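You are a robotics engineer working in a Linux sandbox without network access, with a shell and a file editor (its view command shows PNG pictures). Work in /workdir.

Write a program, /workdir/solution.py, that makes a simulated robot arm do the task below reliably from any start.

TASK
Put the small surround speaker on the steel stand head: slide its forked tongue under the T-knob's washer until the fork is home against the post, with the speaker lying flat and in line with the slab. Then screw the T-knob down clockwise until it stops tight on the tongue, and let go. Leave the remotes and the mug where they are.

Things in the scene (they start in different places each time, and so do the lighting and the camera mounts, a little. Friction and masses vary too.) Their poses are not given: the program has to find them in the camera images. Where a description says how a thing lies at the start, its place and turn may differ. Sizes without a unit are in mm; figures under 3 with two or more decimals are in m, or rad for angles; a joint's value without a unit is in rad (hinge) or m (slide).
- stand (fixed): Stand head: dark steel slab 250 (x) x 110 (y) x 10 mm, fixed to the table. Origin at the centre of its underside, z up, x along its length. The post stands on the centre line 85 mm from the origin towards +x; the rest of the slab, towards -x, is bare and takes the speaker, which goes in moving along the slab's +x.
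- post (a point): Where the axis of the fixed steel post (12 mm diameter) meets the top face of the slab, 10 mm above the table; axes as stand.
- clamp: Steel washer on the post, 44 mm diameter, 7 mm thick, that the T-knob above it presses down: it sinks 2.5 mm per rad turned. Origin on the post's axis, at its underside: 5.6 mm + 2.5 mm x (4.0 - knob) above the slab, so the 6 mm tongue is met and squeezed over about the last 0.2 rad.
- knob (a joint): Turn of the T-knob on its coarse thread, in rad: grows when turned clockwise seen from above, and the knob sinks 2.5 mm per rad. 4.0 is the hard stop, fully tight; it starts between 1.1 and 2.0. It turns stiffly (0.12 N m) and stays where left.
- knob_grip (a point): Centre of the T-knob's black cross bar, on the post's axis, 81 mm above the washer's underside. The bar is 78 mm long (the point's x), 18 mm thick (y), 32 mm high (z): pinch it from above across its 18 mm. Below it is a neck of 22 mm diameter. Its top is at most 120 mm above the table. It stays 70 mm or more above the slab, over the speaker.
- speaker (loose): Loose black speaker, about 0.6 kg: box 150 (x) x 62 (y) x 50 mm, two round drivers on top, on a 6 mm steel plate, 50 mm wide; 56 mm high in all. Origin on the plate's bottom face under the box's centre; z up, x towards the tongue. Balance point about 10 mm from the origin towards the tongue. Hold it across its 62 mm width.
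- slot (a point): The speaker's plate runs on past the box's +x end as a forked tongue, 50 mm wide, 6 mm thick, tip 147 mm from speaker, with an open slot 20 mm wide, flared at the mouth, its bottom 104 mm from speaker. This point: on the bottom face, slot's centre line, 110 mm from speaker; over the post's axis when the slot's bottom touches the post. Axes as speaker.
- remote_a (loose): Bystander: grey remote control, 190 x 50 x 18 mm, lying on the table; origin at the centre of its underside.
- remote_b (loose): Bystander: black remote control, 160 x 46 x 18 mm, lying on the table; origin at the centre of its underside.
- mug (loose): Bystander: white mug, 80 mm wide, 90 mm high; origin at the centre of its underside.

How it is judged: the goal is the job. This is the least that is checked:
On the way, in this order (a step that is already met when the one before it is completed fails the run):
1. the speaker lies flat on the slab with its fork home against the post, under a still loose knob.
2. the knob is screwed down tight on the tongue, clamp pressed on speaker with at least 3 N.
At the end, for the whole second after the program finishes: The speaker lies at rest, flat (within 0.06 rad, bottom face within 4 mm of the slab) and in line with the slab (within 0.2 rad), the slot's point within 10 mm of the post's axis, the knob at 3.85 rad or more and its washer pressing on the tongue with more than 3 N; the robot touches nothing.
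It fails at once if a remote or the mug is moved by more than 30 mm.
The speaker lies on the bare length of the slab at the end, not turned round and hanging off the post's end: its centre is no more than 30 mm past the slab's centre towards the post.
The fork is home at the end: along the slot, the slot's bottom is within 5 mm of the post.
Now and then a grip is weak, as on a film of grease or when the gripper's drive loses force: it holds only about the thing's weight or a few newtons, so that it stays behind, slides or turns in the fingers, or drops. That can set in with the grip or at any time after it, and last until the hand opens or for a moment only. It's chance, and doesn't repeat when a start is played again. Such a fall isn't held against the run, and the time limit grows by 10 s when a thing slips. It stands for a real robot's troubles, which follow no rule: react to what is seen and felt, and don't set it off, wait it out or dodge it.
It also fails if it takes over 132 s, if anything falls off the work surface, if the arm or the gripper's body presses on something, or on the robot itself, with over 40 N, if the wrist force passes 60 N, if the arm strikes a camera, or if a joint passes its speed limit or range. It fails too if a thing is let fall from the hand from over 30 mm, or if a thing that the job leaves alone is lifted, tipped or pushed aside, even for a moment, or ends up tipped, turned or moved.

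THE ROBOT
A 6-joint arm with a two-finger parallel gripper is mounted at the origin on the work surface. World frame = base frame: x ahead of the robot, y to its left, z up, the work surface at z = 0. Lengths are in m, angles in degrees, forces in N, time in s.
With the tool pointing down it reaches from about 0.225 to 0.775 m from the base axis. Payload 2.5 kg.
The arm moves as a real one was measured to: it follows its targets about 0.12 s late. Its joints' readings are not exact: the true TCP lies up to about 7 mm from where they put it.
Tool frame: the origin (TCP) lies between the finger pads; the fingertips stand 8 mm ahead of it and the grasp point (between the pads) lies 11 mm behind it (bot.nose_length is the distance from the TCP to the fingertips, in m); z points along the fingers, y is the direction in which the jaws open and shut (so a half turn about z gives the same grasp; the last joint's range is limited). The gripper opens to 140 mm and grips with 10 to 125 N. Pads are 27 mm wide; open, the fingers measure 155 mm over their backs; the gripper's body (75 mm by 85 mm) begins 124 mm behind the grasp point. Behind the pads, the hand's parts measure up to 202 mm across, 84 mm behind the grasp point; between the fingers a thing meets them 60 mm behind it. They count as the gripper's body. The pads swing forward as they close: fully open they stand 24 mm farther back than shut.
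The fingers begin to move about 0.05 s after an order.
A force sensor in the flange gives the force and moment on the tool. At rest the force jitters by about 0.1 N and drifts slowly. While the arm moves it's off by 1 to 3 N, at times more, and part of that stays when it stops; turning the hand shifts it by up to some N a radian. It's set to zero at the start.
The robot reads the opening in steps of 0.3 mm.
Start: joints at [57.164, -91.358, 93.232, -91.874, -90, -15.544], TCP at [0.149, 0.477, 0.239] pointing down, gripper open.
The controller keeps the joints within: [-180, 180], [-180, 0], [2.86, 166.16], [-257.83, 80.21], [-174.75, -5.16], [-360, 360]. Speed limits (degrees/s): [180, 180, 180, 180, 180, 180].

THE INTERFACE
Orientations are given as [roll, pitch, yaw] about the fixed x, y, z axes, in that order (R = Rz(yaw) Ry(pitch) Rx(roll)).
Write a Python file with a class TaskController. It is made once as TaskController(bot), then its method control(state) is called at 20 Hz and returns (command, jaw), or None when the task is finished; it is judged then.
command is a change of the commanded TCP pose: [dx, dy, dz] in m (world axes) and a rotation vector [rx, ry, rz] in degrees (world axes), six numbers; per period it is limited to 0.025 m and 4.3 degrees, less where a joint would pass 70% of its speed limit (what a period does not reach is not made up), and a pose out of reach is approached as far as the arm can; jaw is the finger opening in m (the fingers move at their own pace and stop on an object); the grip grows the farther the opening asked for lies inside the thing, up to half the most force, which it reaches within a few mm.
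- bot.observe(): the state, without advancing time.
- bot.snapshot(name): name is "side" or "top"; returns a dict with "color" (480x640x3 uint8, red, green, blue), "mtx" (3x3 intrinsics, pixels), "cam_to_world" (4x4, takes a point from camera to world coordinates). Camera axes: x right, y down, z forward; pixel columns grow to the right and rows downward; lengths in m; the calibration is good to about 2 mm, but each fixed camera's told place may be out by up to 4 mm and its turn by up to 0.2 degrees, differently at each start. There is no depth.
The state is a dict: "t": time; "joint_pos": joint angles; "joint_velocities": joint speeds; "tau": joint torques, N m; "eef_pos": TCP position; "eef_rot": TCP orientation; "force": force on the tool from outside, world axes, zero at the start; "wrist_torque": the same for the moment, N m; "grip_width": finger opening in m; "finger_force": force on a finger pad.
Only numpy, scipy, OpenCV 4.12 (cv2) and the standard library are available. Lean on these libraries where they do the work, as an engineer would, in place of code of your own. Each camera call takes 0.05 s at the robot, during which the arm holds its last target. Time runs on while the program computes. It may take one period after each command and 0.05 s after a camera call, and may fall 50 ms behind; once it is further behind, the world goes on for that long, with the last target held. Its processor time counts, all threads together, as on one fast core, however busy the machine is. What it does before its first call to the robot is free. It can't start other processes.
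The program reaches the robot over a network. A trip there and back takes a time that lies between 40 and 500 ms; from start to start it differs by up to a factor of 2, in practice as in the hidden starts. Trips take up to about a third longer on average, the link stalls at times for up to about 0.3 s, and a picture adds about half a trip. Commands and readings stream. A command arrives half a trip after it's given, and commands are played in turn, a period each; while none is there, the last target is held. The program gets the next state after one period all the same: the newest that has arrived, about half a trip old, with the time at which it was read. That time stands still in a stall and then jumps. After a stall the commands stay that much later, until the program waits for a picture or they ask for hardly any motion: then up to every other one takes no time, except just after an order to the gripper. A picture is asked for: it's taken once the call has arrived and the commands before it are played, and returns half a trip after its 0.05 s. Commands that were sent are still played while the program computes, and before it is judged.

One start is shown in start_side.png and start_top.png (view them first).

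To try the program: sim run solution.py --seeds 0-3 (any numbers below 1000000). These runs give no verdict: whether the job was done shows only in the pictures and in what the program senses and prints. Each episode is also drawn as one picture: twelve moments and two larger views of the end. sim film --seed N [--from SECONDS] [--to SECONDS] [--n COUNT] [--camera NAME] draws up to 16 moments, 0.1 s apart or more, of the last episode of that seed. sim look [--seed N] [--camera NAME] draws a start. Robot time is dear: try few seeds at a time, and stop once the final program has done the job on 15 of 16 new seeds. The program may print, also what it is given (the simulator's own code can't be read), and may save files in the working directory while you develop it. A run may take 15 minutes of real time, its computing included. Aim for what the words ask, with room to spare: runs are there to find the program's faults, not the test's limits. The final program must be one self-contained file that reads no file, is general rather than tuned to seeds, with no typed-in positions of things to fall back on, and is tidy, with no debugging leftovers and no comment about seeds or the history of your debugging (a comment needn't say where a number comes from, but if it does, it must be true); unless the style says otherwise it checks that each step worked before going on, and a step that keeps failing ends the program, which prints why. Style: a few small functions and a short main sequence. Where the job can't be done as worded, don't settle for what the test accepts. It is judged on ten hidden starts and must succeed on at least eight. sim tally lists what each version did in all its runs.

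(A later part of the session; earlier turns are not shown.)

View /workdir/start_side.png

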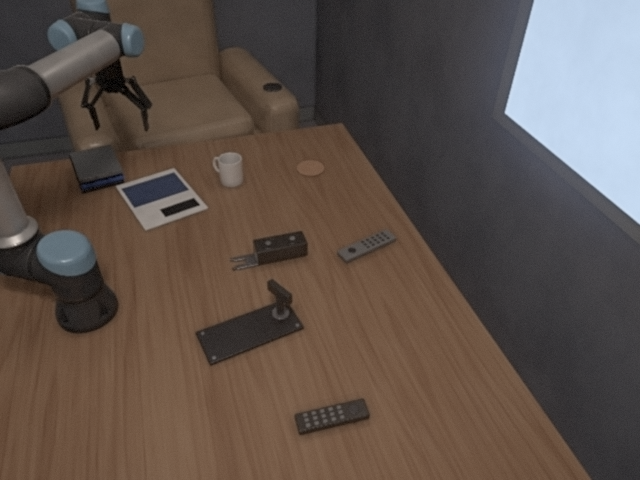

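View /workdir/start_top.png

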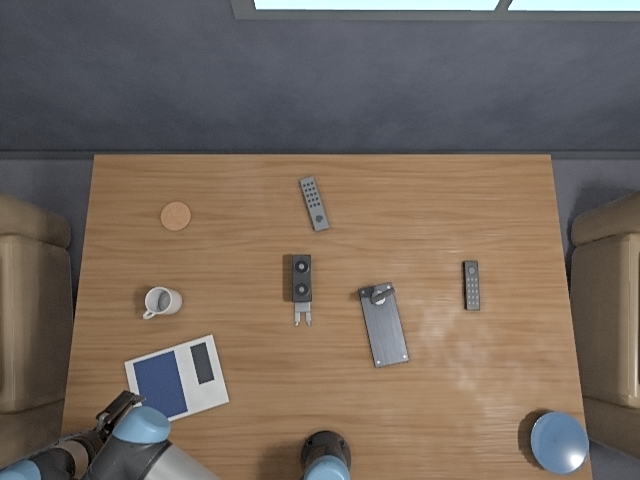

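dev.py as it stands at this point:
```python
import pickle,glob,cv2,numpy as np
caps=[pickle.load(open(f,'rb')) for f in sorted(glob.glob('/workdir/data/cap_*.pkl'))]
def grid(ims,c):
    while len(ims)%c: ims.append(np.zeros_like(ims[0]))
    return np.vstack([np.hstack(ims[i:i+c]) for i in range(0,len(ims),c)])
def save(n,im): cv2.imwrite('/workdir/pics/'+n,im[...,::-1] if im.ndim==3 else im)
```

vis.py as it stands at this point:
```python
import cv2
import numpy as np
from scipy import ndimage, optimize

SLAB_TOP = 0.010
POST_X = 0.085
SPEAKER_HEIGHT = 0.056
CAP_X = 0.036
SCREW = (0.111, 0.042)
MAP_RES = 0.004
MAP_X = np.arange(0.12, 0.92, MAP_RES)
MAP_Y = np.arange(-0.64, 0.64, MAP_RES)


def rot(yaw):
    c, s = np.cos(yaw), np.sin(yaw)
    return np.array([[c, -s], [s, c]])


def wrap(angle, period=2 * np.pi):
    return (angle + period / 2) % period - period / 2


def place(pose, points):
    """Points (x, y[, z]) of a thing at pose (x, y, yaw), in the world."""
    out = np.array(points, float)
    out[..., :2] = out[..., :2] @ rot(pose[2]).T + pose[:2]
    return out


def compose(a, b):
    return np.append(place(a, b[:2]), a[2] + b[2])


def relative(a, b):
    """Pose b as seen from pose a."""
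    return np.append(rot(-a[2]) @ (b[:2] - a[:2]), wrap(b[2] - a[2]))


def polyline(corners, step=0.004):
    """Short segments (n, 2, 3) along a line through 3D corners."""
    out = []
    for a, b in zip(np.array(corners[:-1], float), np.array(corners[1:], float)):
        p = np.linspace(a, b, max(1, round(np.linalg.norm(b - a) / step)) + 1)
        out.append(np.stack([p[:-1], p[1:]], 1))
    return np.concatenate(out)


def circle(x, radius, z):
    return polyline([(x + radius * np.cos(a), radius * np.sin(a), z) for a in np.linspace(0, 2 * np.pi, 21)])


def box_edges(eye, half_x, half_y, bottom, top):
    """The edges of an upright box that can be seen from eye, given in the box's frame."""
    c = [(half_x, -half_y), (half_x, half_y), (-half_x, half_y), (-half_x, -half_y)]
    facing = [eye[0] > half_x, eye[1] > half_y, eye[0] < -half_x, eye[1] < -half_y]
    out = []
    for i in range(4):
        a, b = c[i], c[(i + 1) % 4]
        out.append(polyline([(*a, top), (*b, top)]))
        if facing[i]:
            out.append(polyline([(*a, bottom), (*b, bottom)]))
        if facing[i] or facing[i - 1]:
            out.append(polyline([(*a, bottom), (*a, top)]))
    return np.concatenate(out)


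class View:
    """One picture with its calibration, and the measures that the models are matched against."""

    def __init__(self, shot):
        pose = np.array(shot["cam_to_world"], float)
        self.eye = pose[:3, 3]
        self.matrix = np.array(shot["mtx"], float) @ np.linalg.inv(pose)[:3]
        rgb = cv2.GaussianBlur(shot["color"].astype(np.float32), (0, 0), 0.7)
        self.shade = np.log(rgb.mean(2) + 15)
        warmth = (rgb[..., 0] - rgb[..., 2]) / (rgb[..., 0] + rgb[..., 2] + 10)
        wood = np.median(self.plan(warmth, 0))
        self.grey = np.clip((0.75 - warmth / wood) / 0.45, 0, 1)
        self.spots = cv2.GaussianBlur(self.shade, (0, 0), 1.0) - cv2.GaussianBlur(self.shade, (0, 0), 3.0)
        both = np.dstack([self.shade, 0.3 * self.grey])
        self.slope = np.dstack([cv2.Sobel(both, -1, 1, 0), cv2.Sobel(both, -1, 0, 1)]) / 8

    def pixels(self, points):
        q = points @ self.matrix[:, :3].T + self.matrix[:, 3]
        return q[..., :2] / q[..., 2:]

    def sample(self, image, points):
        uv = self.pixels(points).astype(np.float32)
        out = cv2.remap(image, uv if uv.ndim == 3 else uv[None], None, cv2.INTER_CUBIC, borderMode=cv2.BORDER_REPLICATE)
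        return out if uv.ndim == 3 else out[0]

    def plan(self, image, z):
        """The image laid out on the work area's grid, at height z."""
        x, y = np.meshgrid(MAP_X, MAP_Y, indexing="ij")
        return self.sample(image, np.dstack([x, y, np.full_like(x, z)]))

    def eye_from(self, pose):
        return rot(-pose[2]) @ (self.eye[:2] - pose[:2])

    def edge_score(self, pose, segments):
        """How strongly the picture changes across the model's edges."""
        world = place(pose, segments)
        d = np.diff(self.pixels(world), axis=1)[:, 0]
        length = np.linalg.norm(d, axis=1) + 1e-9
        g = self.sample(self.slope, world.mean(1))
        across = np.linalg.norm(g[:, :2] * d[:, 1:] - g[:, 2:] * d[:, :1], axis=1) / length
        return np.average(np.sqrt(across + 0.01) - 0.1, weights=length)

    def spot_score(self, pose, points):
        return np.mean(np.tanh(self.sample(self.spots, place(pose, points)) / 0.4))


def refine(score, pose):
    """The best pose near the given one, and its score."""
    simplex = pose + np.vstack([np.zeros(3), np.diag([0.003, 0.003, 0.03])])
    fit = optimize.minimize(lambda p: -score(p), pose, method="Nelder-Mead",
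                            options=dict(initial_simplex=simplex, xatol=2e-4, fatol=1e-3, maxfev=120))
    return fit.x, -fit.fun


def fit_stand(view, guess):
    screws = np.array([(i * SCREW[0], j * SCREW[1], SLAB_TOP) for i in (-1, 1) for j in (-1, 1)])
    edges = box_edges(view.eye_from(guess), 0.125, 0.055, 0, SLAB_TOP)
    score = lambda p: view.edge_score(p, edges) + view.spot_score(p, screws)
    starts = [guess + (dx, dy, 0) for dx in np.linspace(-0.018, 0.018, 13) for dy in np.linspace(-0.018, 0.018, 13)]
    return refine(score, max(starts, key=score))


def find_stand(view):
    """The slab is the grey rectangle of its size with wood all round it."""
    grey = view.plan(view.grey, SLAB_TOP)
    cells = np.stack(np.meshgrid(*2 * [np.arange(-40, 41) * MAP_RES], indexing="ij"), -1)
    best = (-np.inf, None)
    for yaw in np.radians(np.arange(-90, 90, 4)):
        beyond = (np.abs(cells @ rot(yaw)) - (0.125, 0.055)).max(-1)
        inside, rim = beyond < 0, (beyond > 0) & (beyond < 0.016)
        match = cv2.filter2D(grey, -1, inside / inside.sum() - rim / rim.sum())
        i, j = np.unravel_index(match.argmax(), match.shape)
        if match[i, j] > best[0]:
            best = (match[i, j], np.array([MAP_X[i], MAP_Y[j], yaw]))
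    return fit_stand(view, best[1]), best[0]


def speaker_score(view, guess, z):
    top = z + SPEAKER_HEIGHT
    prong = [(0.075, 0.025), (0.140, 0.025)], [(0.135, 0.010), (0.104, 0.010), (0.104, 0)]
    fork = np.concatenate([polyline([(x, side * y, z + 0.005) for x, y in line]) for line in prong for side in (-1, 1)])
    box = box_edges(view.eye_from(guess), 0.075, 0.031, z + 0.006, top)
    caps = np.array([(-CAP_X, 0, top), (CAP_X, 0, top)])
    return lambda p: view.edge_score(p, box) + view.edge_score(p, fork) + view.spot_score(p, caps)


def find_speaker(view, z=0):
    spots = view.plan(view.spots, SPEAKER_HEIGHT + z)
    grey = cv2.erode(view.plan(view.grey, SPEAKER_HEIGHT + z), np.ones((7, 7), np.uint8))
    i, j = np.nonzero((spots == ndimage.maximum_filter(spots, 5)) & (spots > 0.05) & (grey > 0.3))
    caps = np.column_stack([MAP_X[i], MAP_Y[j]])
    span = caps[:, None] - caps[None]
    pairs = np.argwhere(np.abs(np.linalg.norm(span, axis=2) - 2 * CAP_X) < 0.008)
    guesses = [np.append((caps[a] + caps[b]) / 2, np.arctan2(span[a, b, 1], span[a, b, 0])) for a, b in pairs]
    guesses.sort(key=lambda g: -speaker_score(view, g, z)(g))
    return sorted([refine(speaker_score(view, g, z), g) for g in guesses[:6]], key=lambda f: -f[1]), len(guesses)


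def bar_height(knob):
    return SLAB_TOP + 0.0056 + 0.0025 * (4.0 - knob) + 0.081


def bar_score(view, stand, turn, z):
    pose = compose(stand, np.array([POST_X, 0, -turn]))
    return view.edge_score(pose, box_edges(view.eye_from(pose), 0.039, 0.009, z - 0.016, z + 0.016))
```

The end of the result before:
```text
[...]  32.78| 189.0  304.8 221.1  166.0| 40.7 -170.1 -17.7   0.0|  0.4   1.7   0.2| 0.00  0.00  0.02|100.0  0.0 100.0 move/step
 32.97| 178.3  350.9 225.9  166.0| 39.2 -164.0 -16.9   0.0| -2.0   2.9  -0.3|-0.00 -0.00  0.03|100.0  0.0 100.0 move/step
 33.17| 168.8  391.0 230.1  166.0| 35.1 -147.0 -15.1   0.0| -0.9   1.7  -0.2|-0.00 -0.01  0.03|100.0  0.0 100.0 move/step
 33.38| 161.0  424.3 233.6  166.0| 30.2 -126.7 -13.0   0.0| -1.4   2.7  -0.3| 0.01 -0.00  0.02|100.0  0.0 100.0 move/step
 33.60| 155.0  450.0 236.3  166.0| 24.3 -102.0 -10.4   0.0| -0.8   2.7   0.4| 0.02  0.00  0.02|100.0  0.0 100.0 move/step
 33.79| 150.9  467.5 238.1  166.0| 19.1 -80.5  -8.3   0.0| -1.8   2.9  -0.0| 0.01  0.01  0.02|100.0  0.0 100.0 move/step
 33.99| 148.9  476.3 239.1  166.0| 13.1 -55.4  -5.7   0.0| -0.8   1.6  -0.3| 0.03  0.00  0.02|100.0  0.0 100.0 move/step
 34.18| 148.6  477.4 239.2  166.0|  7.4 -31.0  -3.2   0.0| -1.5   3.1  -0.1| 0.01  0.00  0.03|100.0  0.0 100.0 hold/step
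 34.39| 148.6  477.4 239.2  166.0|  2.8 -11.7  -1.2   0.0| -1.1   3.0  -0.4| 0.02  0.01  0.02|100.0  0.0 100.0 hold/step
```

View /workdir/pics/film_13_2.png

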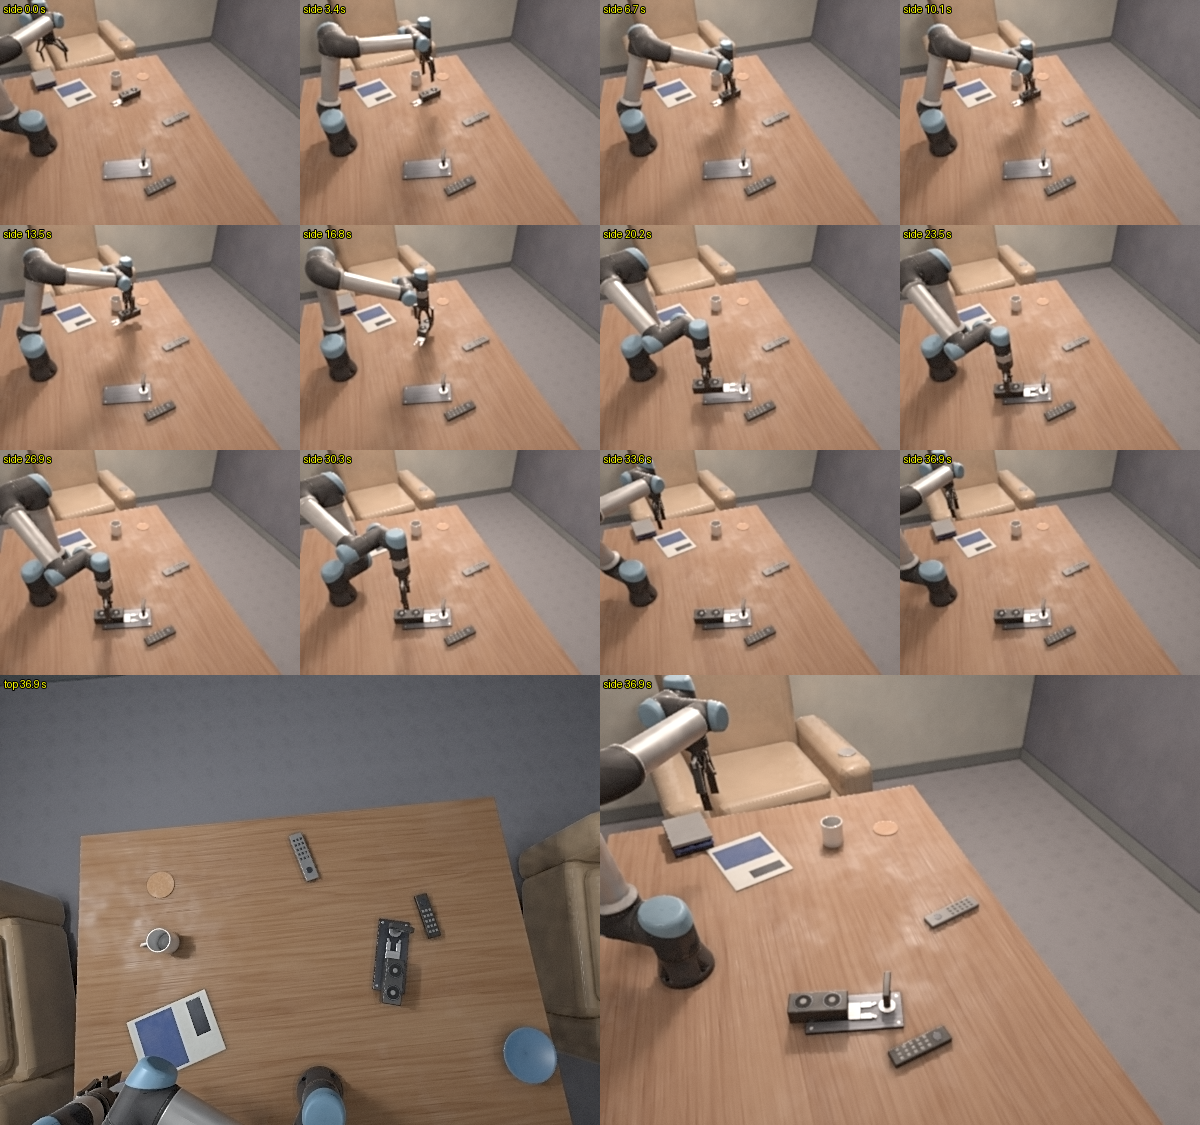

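```bash
cd /workdir; cat > solution.py <<'E'
"""Put the speaker on the stand head, slide its fork home and tighten the T-knob.

The hand always points down. Things have poses (x, y, yaw), the hand (x, y, z, yaw);
units are m, rad, N and s. Every motion is a generator that yields one command a period.
"""
from collections import deque

import cv2
import numpy as np
from scipy import ndimage, optimize

PERIOD = 0.05

# The things
SLAB_HALF = (0.125, 0.055)
SLAB_TOP = 0.010
SCREW = (0.111, 0.042)          # the bright screw heads in the slab's corners
POST = np.array([0.085, 0.0, 0.0])
SPEAKER_WIDTH = 0.062
SPEAKER_HEIGHT = 0.056
FORK_TIP = 0.147
CAP_X = 0.036                   # the bright caps of the two drivers
BALANCE = np.array([0.010, 0.0, 0.0])
HOME_X = POST[0] - 0.110        # the speaker's place along the slab with its fork home
BAR_WIDTH = 0.018
THREAD = 0.0025
KNOB_STOP = 4.0

# The way they are handled
LANDING_X = -0.105              # fork well short of the washer, balance point well on the slab
GRIP_HEIGHT = 0.024             # TCP above the speaker's underside
LIFT = 0.042
TRAVEL_Z = 0.16
GRIP_STIFFNESS = 15000          # pad force per m that the opening asked for lies inside a thing
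LIGHT_GRIP = 15                 # lets the speaker give way in the fingers when it meets something
FIRM_JAW = 0.048
KNOB_GRIP = 45
TIGHT_TORQUE = 0.7

# The grid on which the work area is searched
MAP_RES = 0.004
MAP_X = np.arange(0.12, 0.92, MAP_RES)
MAP_Y = np.arange(-0.64, 0.64, MAP_RES)
MAP = np.stack(np.meshgrid(MAP_X, MAP_Y, indexing="ij"), -1)


class Failure(Exception):
    """The job cannot go on."""


# ---------------------------------------------------------------- geometry

def rot(yaw):
    c, s = np.cos(yaw), np.sin(yaw)
    return np.array([[c, -s], [s, c]])


def wrap(angle, period=2 * np.pi):
    return (angle + period / 2) % period - period / 2


def place(pose, points):
    """World coordinates of points (x, y[, z]) of a thing at pose."""
    out = np.array(points, float)
    out[..., :2] = out[..., :2] @ rot(pose[2]).T + pose[:2]
    return out


def compose(a, b):
    return np.append(place(a, b[:2]), a[2] + b[2])


def relative(a, b):
    """Pose b as seen from pose a."""
    return np.append(rot(-a[2]) @ (b[:2] - a[:2]), wrap(b[2] - a[2]))


def hand_at(pose, z, near_yaw):
    """The hand's pose over a point, with the one of its two equal turns that is nearer near_yaw."""
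    return np.array([pose[0], pose[1], z, near_yaw + wrap(pose[2] - near_yaw, np.pi)])


def beyond(pose, half, points):
    """How far points lie outside a rectangle."""
    return (np.abs((points - pose[:2]) @ rot(pose[2])) - half).max(-1)


def bar_height(knob):
    return SLAB_TOP + 0.0056 + THREAD * (KNOB_STOP - knob) + 0.081


def polyline(corners, step=0.004):
    """Short segments (n, 2, 3) along a line through 3D corners."""
    out = []
    for a, b in zip(np.array(corners[:-1], float), np.array(corners[1:], float)):
        p = np.linspace(a, b, max(1, round(np.linalg.norm(b - a) / step)) + 1)
        out.append(np.stack([p[:-1], p[1:]], 1))
    return np.concatenate(out)


def box_edges(eye, half_x, half_y, bottom, top):
    """The edges of an upright box that can be seen from eye, in the box's frame."""
    corners = [(half_x, -half_y), (half_x, half_y), (-half_x, half_y), (-half_x, -half_y)]
    facing = [eye[0] > half_x, eye[1] > half_y, eye[0] < -half_x, eye[1] < -half_y]
    out = []
    for i in range(4):
        a, b = corners[i], corners[(i + 1) % 4]
        out.append(polyline([(*a, top), (*b, top)]))
        if facing[i]:
            out.append(polyline([(*a, bottom), (*b, bottom)]))
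        if facing[i] or facing[i - 1]:
            out.append(polyline([(*a, bottom), (*a, top)]))
    return np.concatenate(out)


# ---------------------------------------------------------------- vision

class View:
    """One picture with its calibration, and the measures that models are matched against."""

    def __init__(self, shot):
        pose = np.array(shot["cam_to_world"], float)
        self.eye = pose[:3, 3]
        self.matrix = np.array(shot["mtx"], float) @ np.linalg.inv(pose)[:3]
        rgb = cv2.GaussianBlur(shot["color"].astype(np.float32), (0, 0), 0.7)
        shade = np.log(rgb.mean(2) + 15)
        warmth = (rgb[..., 0] - rgb[..., 2]) / (rgb[..., 0] + rgb[..., 2] + 10)
        wood = np.median(self.plan(warmth, 0))
        self.grey = np.clip((0.75 - warmth / wood) / 0.45, 0, 1)    # 0 on wood, 1 on colourless things
        self.spots = cv2.GaussianBlur(shade, (0, 0), 1.0) - cv2.GaussianBlur(shade, (0, 0), 3.0)
        both = np.dstack([shade, 0.3 * self.grey])
        self.slope = np.dstack([cv2.Sobel(both, -1, 1, 0), cv2.Sobel(both, -1, 0, 1)]) / 8

    def pixels(self, points):
        q = points @ self.matrix[:, :3].T + self.matrix[:, 3]
        return q[..., :2] / q[..., 2:]

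    def sample(self, image, points):
        """The image's values at a grid of world points."""
        uv = self.pixels(points).astype(np.float32)
        return cv2.remap(image, uv, None, cv2.INTER_CUBIC, borderMode=cv2.BORDER_REPLICATE)

    def plan(self, image, z):
        """The image laid out on the work area's grid, at height z."""
        return self.sample(image, np.dstack([MAP, np.full(MAP.shape[:2], z)]))

    def eye_from(self, pose):
        return rot(-pose[2]) @ (self.eye[:2] - pose[:2])

    def edge_score(self, pose, segments):
        """How strongly the picture changes across a model's edges."""
        world = place(pose, segments)
        d = np.diff(self.pixels(world), axis=1)[:, 0]
        length = np.linalg.norm(d, axis=1) + 1e-9
        g = self.sample(self.slope, world.mean(1)[None])[0]
        across = np.linalg.norm(g[:, :2] * d[:, 1:] - g[:, 2:] * d[:, :1], axis=1) / length
        return np.average(np.sqrt(across + 0.01) - 0.1, weights=length)

    def spot_score(self, pose, points):
        """How well a model's bright spots show in the picture."""
        return np.mean(np.tanh(self.sample(self.spots, place(pose, points)[None]) / 0.4))


def refine(score, pose):
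    """The best pose near the given one, and its score."""
    simplex = pose + np.vstack([np.zeros(3), np.diag([0.003, 0.003, 0.03])])
    fit = optimize.minimize(lambda p: -score(p), pose, method="Nelder-Mead",
                            options=dict(initial_simplex=simplex, xatol=2e-4, fatol=1e-3, maxfev=120))
    return fit.x, -fit.fun


def rough_slab(view):
    """The grey rectangle of the slab's size with wood round it, up to a half turn."""
    grey = view.plan(view.grey, SLAB_TOP)
    cells = np.stack(np.meshgrid(*2 * [np.arange(-40, 41) * MAP_RES], indexing="ij"), -1)
    best, pose = 0.6, None
    for yaw in np.radians(np.arange(-90, 90, 4)):
        out = beyond(np.array([0, 0, yaw]), SLAB_HALF, cells)
        inside, rim = out < 0, (out > 0) & (out < 0.016)
        match = cv2.filter2D(grey, -1, inside / inside.sum() - rim / rim.sum())
        if match.max() > best:
            best, pose = match.max(), np.append(MAP.reshape(-1, 2)[match.argmax()], yaw)
    if pose is None:
        raise Failure("the stand is not to be seen")
    return pose


def fit_slab(view, guess):
    screws = np.array([(i * SCREW[0], j * SCREW[1], SLAB_TOP) for i in (-1, 1) for j in (-1, 1)])
    edges = box_edges(view.eye_from(guess), *SLAB_HALF, 0, SLAB_TOP)

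    def score(pose):
        return view.edge_score(pose, edges) + view.spot_score(pose, screws)

    shifts = np.linspace(-0.018, 0.018, 13)
    return refine(score, max((guess + (dx, dy, 0) for dx in shifts for dy in shifts), key=score))[0]


def read_knob(views, stands, low, high):
    """The knob's turn and its score. The bar lies along the slab at turn 0."""
    def score(knob):
        total, z = 0, bar_height(knob)
        for view, stand in zip(views, stands):
            bar = compose(stand, POST - (0, 0, knob))
            total += view.edge_score(bar, box_edges(view.eye_from(bar), 0.039, BAR_WIDTH / 2, z - 0.016, z + 0.016))
        return total

    knob = max(np.arange(low, high, 0.03), key=score)
    return knob, score(knob)


def find_stand(views):
    """The stand's pose as each camera has it, with the post at the end where the bar shows, and the knob's turn."""
    slab = fit_slab(views[0], rough_slab(views[0]))
    slabs = np.array([slab, fit_slab(views[1], slab)])
    ways = [(s, *read_knob(views, s, 1.05, 2.1)) for s in (slabs, slabs + (0, 0, np.pi))]
    return max(ways, key=lambda way: way[2])[:2]


def speaker_scorer(view, guess, z):
    top = z + SPEAKER_HEIGHT
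    half_fork = [(0.075, 0.025), (0.133, 0.025)], [(0.133, 0.010), (0.104, 0.010), (0.104, 0)]
    fork = np.concatenate([polyline([(x, side * y, z + 0.005) for x, y in line])
                           for line in half_fork for side in (-1, 1)])
    box = box_edges(view.eye_from(guess), 0.075, SPEAKER_WIDTH / 2, z + 0.006, top)
    caps = np.array([(-CAP_X, 0, top), (CAP_X, 0, top)])
    return lambda pose: view.edge_score(pose, box) + view.edge_score(pose, fork) + view.spot_score(pose, caps)


def ground(stand, pose):
    """The height of what a speaker at pose lies on."""
    return SLAB_TOP if beyond(stand, SLAB_HALF, place(pose, BALANCE[:2])) < 0 else 0.0


def find_speaker(view, stand, heading=None):
    """Tries the speaker's model on every pair of bright spots that lie as far apart as its drivers."""
    spots = view.plan(view.spots, SPEAKER_HEIGHT)
    grey = cv2.blur(view.plan(view.grey, SPEAKER_HEIGHT), (9, 9))
    caps = MAP[(spots == ndimage.maximum_filter(spots, 5)) & (spots > 0.05) & (grey > 0.5)]
    span = caps[:, None] - caps[None]
    guesses = [np.append((caps[a] + caps[b]) / 2, np.arctan2(span[a, b, 1], span[a, b, 0]))
               for a, b in np.argwhere(np.abs(np.linalg.norm(span, axis=2) - 2 * CAP_X) < 0.008)]
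    models = [(speaker_scorer(view, g, ground(stand, g)), g) for g in guesses
              if heading is None or np.cos(g[2] - heading) > 0]
    models.sort(key=lambda model: -model[0](model[1]))
    pose, score = max((refine(*model) for model in models[:8]), key=lambda fit: fit[1], default=(None, 0))
    if score < 0.9:
        raise Failure("no upright speaker is to be seen")
    return pose


# ---------------------------------------------------------------- planning

def obstacle_cost(view, stand, speaker):
    """Per grid cell, how bad it is to carry the speaker over it. Large patches (papers, glare) count less."""
    things = view.plan(view.grey, 0) > 0.6
    things &= beyond(stand, SLAB_HALF, MAP) > 0.012
    things &= beyond(compose(speaker, np.array([0.036, 0, 0])), (0.111, 0.031), MAP) > 0.022
    things = ndimage.binary_opening(things, np.ones((4, 4)))
    labels = ndimage.label(things)[0]
    large = things & (np.bincount(labels.ravel())[labels] * MAP_RES ** 2 > 0.025)
    knob = np.linalg.norm(MAP - place(stand, POST[:2]), axis=2) < 0.04

    def nearness(mask):
        if not mask.any():
            return 0
        return np.clip(1 - ndimage.distance_transform_edt(~mask) * MAP_RES / 0.05, 0, 1) ** 2

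    return nearness(things & ~large) + 3 * nearness(knob) + 0.03 * nearness(large)


def plan_carry(cost, start, goal):
    """A short curve (n, 3) for the balance point that keeps the speaker's outline clear of other things."""
    s = np.linspace(0, 1, 40)[:, None]
    outline = np.array([(x, y) for x in np.linspace(-0.085, 0.137, 7) for y in (-0.035, 0.035)])
    shifts = np.linspace(-0.3, 0.3, 9)
    bends = np.array([(dx, dy) for dx in shifts for dy in shifts])[:, None]
    xy = start[:2] + s * (goal[:2] - start[:2]) + 2 * s * (1 - s) * bends
    reach = np.linalg.norm(xy, axis=2)
    base = np.linalg.norm(np.diff(xy, axis=1), axis=2).sum(1) + 20 * np.maximum(np.abs(reach - 0.5) - 0.22, 0).sum(1)
    short = wrap(goal[2] - start[2])
    best, path = np.inf, None
    for turn in [t for t in (short, short - 2 * np.pi, short + 2 * np.pi) if abs(t) < 4.2]:
        for begin, end in (0, 1), (0, 0.6), (0.4, 1), (0.25, 0.75):
            yaw = start[2] + turn * np.clip((s[:, 0] - begin) / (end - begin), 0, 1)
            points = xy[:, :, None] + np.array([outline @ rot(a).T for a in yaw])
            cells = np.moveaxis((points - MAP[0, 0]) / MAP_RES, -1, 0)
            near = ndimage.map_coordinates(cost, cells, order=1).max(2)
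            total = base + near.sum(1) + 3 * near.max(1) + 0.1 * abs(turn) / (end - begin)
            if total.min() < best:
                best, path = total.min(), np.column_stack([xy[total.argmin()], yaw])
    return path


# ---------------------------------------------------------------- the arm

class Arm:
    """Keeps the commanded pose and the newest readings, and streams motions."""

    def __init__(self, state):
        self.target = np.append(state["eef_pos"], np.radians(state["eef_rot"][2]))
        self.lookout = self.target.copy()
        self.jaw = state["grip_width"]
        self.wrenches = deque(maxlen=3)
        self.update(state)

    def update(self, state):
        yaw = self.target[3] + wrap(np.radians(state["eef_rot"][2]) - self.target[3])
        self.pose = np.append(state["eef_pos"], yaw)
        self.width, self.pinch = state["grip_width"], state["finger_force"]
        self.wrenches.append(np.append(state["force"], state["wrist_torque"][2]))
        wrench = np.median(self.wrenches, axis=0)
        self.force, self.twist = wrench[:3], wrench[3]

    def step(self, target):
        change = target - self.target
        self.target = np.array(target)
        yield [*change[:3], 0.0, 0.0, np.degrees(change[3])], self.jaw

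    def wait(self, seconds, until=lambda: False):
        """Holds still; returns whether the condition came true in time."""
        for _ in range(round(seconds / PERIOD)):
            if until():
                return True
            yield from self.step(self.target)
        return False

    def arrived(self):
        error = self.pose - self.target
        return np.linalg.norm(error[:3]) < 0.002 and abs(error[3]) < 0.01

    def settle(self):
        if not (yield from self.wait(4, self.arrived)):
            raise Failure("the arm does not reach its target")
        yield from self.wait(0.2)

    def follow(self, path, speed, spin=1.2, stop=lambda: False):
        """Runs along hand poses with soft ends; returns True if stop() cut it short."""
        path = np.vstack([self.target, path])
        d = np.diff(path, axis=0)
        swing = wrap(np.diff(np.arctan2(path[:, 1], path[:, 0])))
        times = np.max([np.linalg.norm(d[:, :3], axis=1) / speed, np.abs(d[:, 3]) / spin,
                        np.abs(swing) / 1.5, np.abs(swing - d[:, 3]) / 1.8], axis=0)
        times = np.append(0, np.cumsum(times + 1e-6))
        ramp = round((0.15 + speed) / PERIOD)
        progress = np.cumsum(np.convolve(np.ones(int(times[-1] / PERIOD) + 1), np.ones(ramp)))
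        for t in progress / progress[-1] * times[-1]:
            if stop():
                return True
            yield from self.step(np.array([np.interp(t, times, column) for column in path.T]))
        return False

    def move_z(self, z, speed, stop=lambda: False):
        return (yield from self.follow([*self.target[:2], z, self.target[3]], speed, stop=stop))

    def travel(self, goal):
        """Up, round the base above everything on the table, and down to goal."""
        yield from self.move_z(max(self.target[2], TRAVEL_Z), 0.25)
        ends = [(np.hypot(*p[:2]), np.arctan2(p[1], p[0]), max(p[2], TRAVEL_Z), p[3]) for p in (self.target, goal)]
        radius, bearing, z, yaw = np.linspace(*ends, 30).T
        yield from self.follow(np.column_stack([radius * np.cos(bearing), radius * np.sin(bearing), z, yaw]), 0.42)
        if goal[2] < TRAVEL_Z:
            yield from self.move_z(goal[2], 0.15)
        yield from self.settle()

    def grip(self, width, force):
        """Pinches a thing of known width; returns whether the pads feel it."""
        self.jaw = width - force / GRIP_STIFFNESS
        felt = yield from self.wait(2.5, lambda: self.pinch > force / 2 and abs(self.width - width) < 0.004)
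        yield from self.wait(0.2)
        return felt

    def open(self, width):
        self.jaw = width
        yield from self.wait(2.5, lambda: self.width > width - 0.01)


# ---------------------------------------------------------------- the steps

class Scene:
    """What the cameras last showed, and how far the arm's frame is off the top camera's at the stand."""

    def __init__(self, bot):
        self.bot = bot
        views = [View(bot.snapshot(name)) for name in ("top", "side")]
        self.top = views[0]
        self.stands, self.knob = find_stand(views)
        self.stand = self.stands[0]
        self.speaker = find_speaker(self.top, self.stand)
        self.offset = np.zeros(3)

    @property
    def seat(self):
        """The speaker's pose on the stand."""
        return relative(self.stand, self.speaker)

    def on_slab(self):
        x, y, yaw = self.seat
        return -0.13 < x < 0 and abs(y) < 0.025 and abs(yaw) < 0.3

    def is_home(self, margin=0.003):
        slot = relative(POST, compose(self.seat, np.array([0.110, 0, 0])))
        return abs(slot[0]) < margin and abs(slot[1]) < 0.007 and abs(self.seat[2]) < 0.08

    def for_arm(self, pose):
        """A pose on the stand, in the arm's frame."""
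        return compose(self.stand, pose + self.offset)

    def look(self, arm, heading=None, knob_too=False):
        yield from arm.travel(np.append(arm.lookout[:3], arm.target[3]))
        self.top = View(self.bot.snapshot("top"))
        self.speaker = find_speaker(self.top, self.stand, heading)
        if knob_too:
            views = [self.top, View(self.bot.snapshot("side"))]
            self.knob = read_knob(views, self.stands, max(1.05, self.knob - 0.2), KNOB_STOP + 0.16)[0]

    def calibrate(self, hand):
        """The speaker lies centred and square to where the hand let go of it: that gives the sideways offset."""
        x, y, yaw = relative(self.speaker, hand[[0, 1, 3]])
        if self.on_slab() and abs(y) < 0.018 and abs(wrap(yaw, np.pi)) < 0.05:
            self.offset[1:] = y, wrap(yaw, np.pi)


def holds_speaker(arm):
    return arm.width > SPEAKER_WIDTH - 0.006 and arm.pinch > 0.5


def set_down(arm, z):
    """Lowers the speaker in a light grip until it bears on something near hand height z; returns whether it did."""
    arm.jaw = SPEAKER_WIDTH - LIGHT_GRIP / GRIP_STIFFNESS
    yield from arm.wait(0.2)
    hanging = arm.force[2]

    def stop():
        return arm.force[2] - hanging > 11 or not holds_speaker(arm)

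    stopped = (yield from arm.move_z(z + 0.005, 0.025, stop)) or (yield from arm.move_z(z - 0.006, 0.004, stop))
    stopped = stopped or (yield from arm.wait(1.0, stop))
    landed = stopped and holds_speaker(arm)
    yield from arm.move_z(arm.pose[2], 0.02)
    return landed


def carry(arm, path):
    """Returns True if the carry was cut short because the speaker dropped, sank onto something or met something."""
    loaded, usual = arm.force[2], arm.force.copy()

    def trouble():
        usual[:] += 0.05 * (arm.force - usual)
        return not holds_speaker(arm) or arm.force[2] - loaded > 4.5 or np.linalg.norm(arm.force - usual) > 10

    if (yield from arm.follow(path, 0.16, 0.9, trouble)):
        yield from arm.follow(arm.pose, 0.16, 0.9)
        return True
    return False


def put_on_slab(arm, scene):
    """Picks the speaker up and lays it in front of the post. Returns what went wrong, if anything."""
    start = compose(scene.speaker, BALANCE)
    goal = scene.for_arm(BALANCE + (LANDING_X, 0, 0))
    path = plan_carry(obstacle_cost(scene.top, scene.stand, scene.speaker), start, goal)
    floor = ground(scene.stand, scene.speaker)
    hand = hand_at(start, floor + GRIP_HEIGHT, (path[0, 2] - path[-1, 2]) / 2)
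    arm.jaw = 0.105
    yield from arm.travel(hand)
    empty = arm.force[2]
    if not (yield from arm.grip(SPEAKER_WIDTH, LIGHT_GRIP)):
        return "the fingers got no hold of the speaker"
    arm.jaw = FIRM_JAW
    yield from arm.wait(0.2)
    yield from arm.move_z(GRIP_HEIGHT + LIFT, 0.08)
    yield from arm.settle()
    if empty - arm.force[2] < 2.5 and not holds_speaker(arm):
        return "the speaker stayed behind"
    path[:, 2] += hand[3] - path[0, 2]
    cut_short = empty - arm.force[2] < 2.5 or (yield from carry(arm, np.insert(path, 2, arm.target[2], axis=1)))
    yield from arm.settle()
    if not holds_speaker(arm):
        return "the speaker slipped out of the fingers"
    landed = yield from set_down(arm, GRIP_HEIGHT + (0 if cut_short else SLAB_TOP))
    if cut_short or not landed:
        return "the speaker slipped or met something on the way"


def slide_home(arm, scene):
    """Lines the speaker up on the slab and pushes it until the post is felt. Returns what went wrong, if anything."""
    def hand(x):
        return hand_at(scene.for_arm(BALANCE + (x, 0, 0)), SLAB_TOP + GRIP_HEIGHT, arm.target[3])

    arm.jaw = 0.095
    yield from arm.travel(hand_at(scene.for_arm(compose(scene.seat, BALANCE)), SLAB_TOP + GRIP_HEIGHT, arm.target[3]))
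    if not (yield from arm.grip(SPEAKER_WIDTH, LIGHT_GRIP)):
        return "the fingers got no hold of the speaker"
    x = scene.seat[0]
    if x + FORK_TIP < POST[0] + 0.01:       # the post is not in the slot yet: line up short of it
        x = min(x, POST[0] - FORK_TIP - 0.015)
    ahead = np.append(rot(scene.stand[2])[:, 0], 0)
    rest = arm.force.copy()

    def blocked():
        return (rest - arm.force) @ ahead > 12 or np.linalg.norm(rest - arm.force) > 25

    yield from arm.follow(hand(x), 0.02, 0.2)
    felt = ((yield from arm.follow(hand(max(x, HOME_X - 0.004)), 0.025, stop=blocked))
            or (yield from arm.follow(hand(HOME_X + 0.003), 0.005, stop=blocked))
            or (yield from arm.wait(1.0, blocked)))
    if not felt:
        return "the post was not felt"
    yield from arm.follow(np.append(arm.pose[:2], arm.target[2:]), 0.02)


def centre_on_bar(arm):
    """Closes slowly until a pad touches the bar, and shifts the hand by the gap left at the other pad."""
    rest, across = arm.force.copy(), rot(arm.target[3])[:, 1]
    for _ in range(round(10 / PERIOD)):
        push = (arm.force - rest)[:2] @ across
        gap = arm.width - BAR_WIDTH
        if abs(push) > 3 or gap < 0.002:
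            arm.jaw = arm.width
            shift = np.sign(push) * across * gap / 2 if abs(push) > 3 else np.zeros(2)
            yield from arm.follow(arm.target + (*shift, 0, 0), 0.03)
            return
        arm.jaw = max(min(arm.jaw - 0.0006, arm.width), arm.width - 0.007, BAR_WIDTH)
        yield from arm.step(arm.target)


def tighten(arm, scene):
    """Screws the knob down, yielding to side forces, until it stops. Returns what went wrong, if anything."""
    arm.jaw = 0.056
    yield from arm.travel(hand_at(scene.for_arm(POST - (0, 0, scene.knob)), bar_height(scene.knob), np.pi / 2))
    rest, rest_twist, start_yaw = arm.force.copy(), arm.twist, arm.target[3]
    yield from centre_on_bar(arm)
    if not (yield from arm.grip(BAR_WIDTH, KNOB_GRIP)):
        return "the fingers got no hold of the knob"
    knob, rate = scene.knob, 0.0
    while knob < KNOB_STOP + 0.45:
        if arm.twist - rest_twist > TIGHT_TORQUE:
            yield from arm.follow(np.append(arm.target[:3], arm.pose[3] + 0.03), 0.02, 0.5)
            felt_at = scene.knob + start_yaw - arm.pose[3]
            return None if felt_at > KNOB_STOP - 0.2 else "the knob jammed early"
        if arm.width > BAR_WIDTH + 0.008:
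            return "the knob slipped in the fingers"
        force = arm.force - rest
        if np.linalg.norm(force) > 35:
            return "the knob pushed the hand aside"
        rate = min(rate + 0.06, np.clip(1.5 * (KNOB_STOP - 0.1 - knob), 0.12, 0.55))
        knob += rate * PERIOD
        give = (force - np.clip(force, -3, 3)) * (6e-5, 6e-5, 3e-5)
        yield from arm.step(arm.target + PERIOD * np.append(give - (0, 0, THREAD * rate), -rate))
    return "the knob's stop was not felt"


def seat_speaker(arm, scene):
    for _ in range(7):
        sliding = scene.on_slab()
        problem = yield from (slide_home if sliding else put_on_slab)(arm, scene)
        hand = arm.target.copy()
        yield from arm.open(0.095)
        yield from scene.look(arm, scene.stand[2] if sliding else None)
        if problem:
            print(problem)
        else:
            scene.calibrate(hand)
        if scene.is_home():
            return
    raise Failure("the fork keeps failing to get home")


def clamp_speaker(arm, scene):
    for _ in range(4):
        problem = yield from tighten(arm, scene)
        yield from arm.open(max(0.056, arm.width + 0.02))
        yield from scene.look(arm, scene.stand[2], knob_too=True)
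        if not scene.is_home(margin=0.005):
            raise Failure("the speaker moved while the knob was turned")
        if not problem and scene.knob > KNOB_STOP - 0.15:
            return
        print(problem or "the knob is seen short of its stop")
    raise Failure("the knob keeps failing to get tight")


def main(bot, arm):
    try:
        scene = Scene(bot)
        yield from seat_speaker(arm, scene)
        yield from clamp_speaker(arm, scene)
        print("done: the fork is home and the knob is tight")
    except Failure as reason:
        print("giving up:", reason)


class TaskController:
    def __init__(self, bot):
        self.arm = Arm(bot.observe())
        self.job = main(bot, self.arm)

    def control(self, state):
        self.arm.update(state)
        return next(self.job, None)
E
cat >> logtail.py <<'E'
_look=Scene.look
def _l2(self, arm, *a, **k):
    yield from _look(self, arm, *a, **k)
    print('t=%.1f seat'%self.bot.observe()['t'], (self.seat*1e3).round(1), 'offset',(self.offset*1e3).round(1),'knob %.2f'%self.knob, 'score %.2f'%speaker_scorer(self.top,self.speaker,ground(self.stand,self.speaker))(self.speaker))
Scene.look=_l2
E
cat > t4.py <<'E'
from dev import *
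from solution import *
import time
ims=[]
class B:
    def __init__(s,c): s.c=c
    def snapshot(s,n): return s.c[n][0]
for c in caps:
    t=time.process_time(); sc=Scene(B(c)); t1=time.process_time()
    cost=obstacle_cost(sc.top,sc.stand,sc.speaker)
    p=plan_carry(cost,compose(sc.speaker,BALANCE),sc.for_arm(BALANCE+(LANDING_X,0,0)))
    print(sc.stand.round(3),sc.speaker.round(3),round(sc.knob,2),round(t1-t,2),round(time.process_time()-t1,2))
    im=c['top'][0]['color'].copy()
    for q in p[::3]:
        cv2.polylines(im,[sc.top.pixels(place(q,[(-.085,-.031,0),(.065,-.031,0),(.137,0,0),(.065,.031,0),(-.085,.031,0)])).round().astype('i4')],True,(0,255,0))
    for u in sc.top.pixels(np.c_[MAP[cost>.99],np.zeros((cost>.99).sum())]).astype(int): im[u[1],u[0]]=(255,0,0)
    ims.append(im[130:450,80:580])
save('p.png',grid(ims,3))
E
python3 t4.py
```

View /workdir/pics/p.png

```text
[ 0.415 -0.301 -0.245] [ 0.59   0.28  -2.833] 1.71 0.61 0.04
[0.465 0.263 0.051] [ 0.568 -0.236  1.768] 1.2 0.54 0.02
[ 0.496 -0.235 -0.292] [0.471 0.298 0.527] 1.92 0.5 0.03
[0.528 0.276 0.27 ] [ 0.59  -0.182 -2.301] 1.23 0.58 0.03
[ 0.39   0.206 -0.138] [ 0.571 -0.049 -1.43 ] 1.95 0.5 0.03
[ 0.561 -0.209 -0.254] [ 0.528  0.196 -0.324] 1.62 0.5 0.02
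[ 0.503  0.244 -0.163] [ 0.549 -0.095  1.298] 1.59 0.5 0.03
[ 0.528 -0.227 -0.073] [ 0.567  0.222 -0.167] 1.29 0.56 0.02
[0.473 0.276 0.163] [ 0.642 -0.123 -2.111] 1.53 0.52 0.03
[ 0.536 -0.229  0.172] [ 0.534  0.234 -0.38 ] 1.56 0.53 0.03
[ 0.482 -0.326 -0.214] [ 0.476  0.229 -0.631] 1.95 0.53 0.02
[ 0.488 -0.21  -0.28 ] [ 0.48   0.252 -0.369] 1.65 0.51 0.03
```

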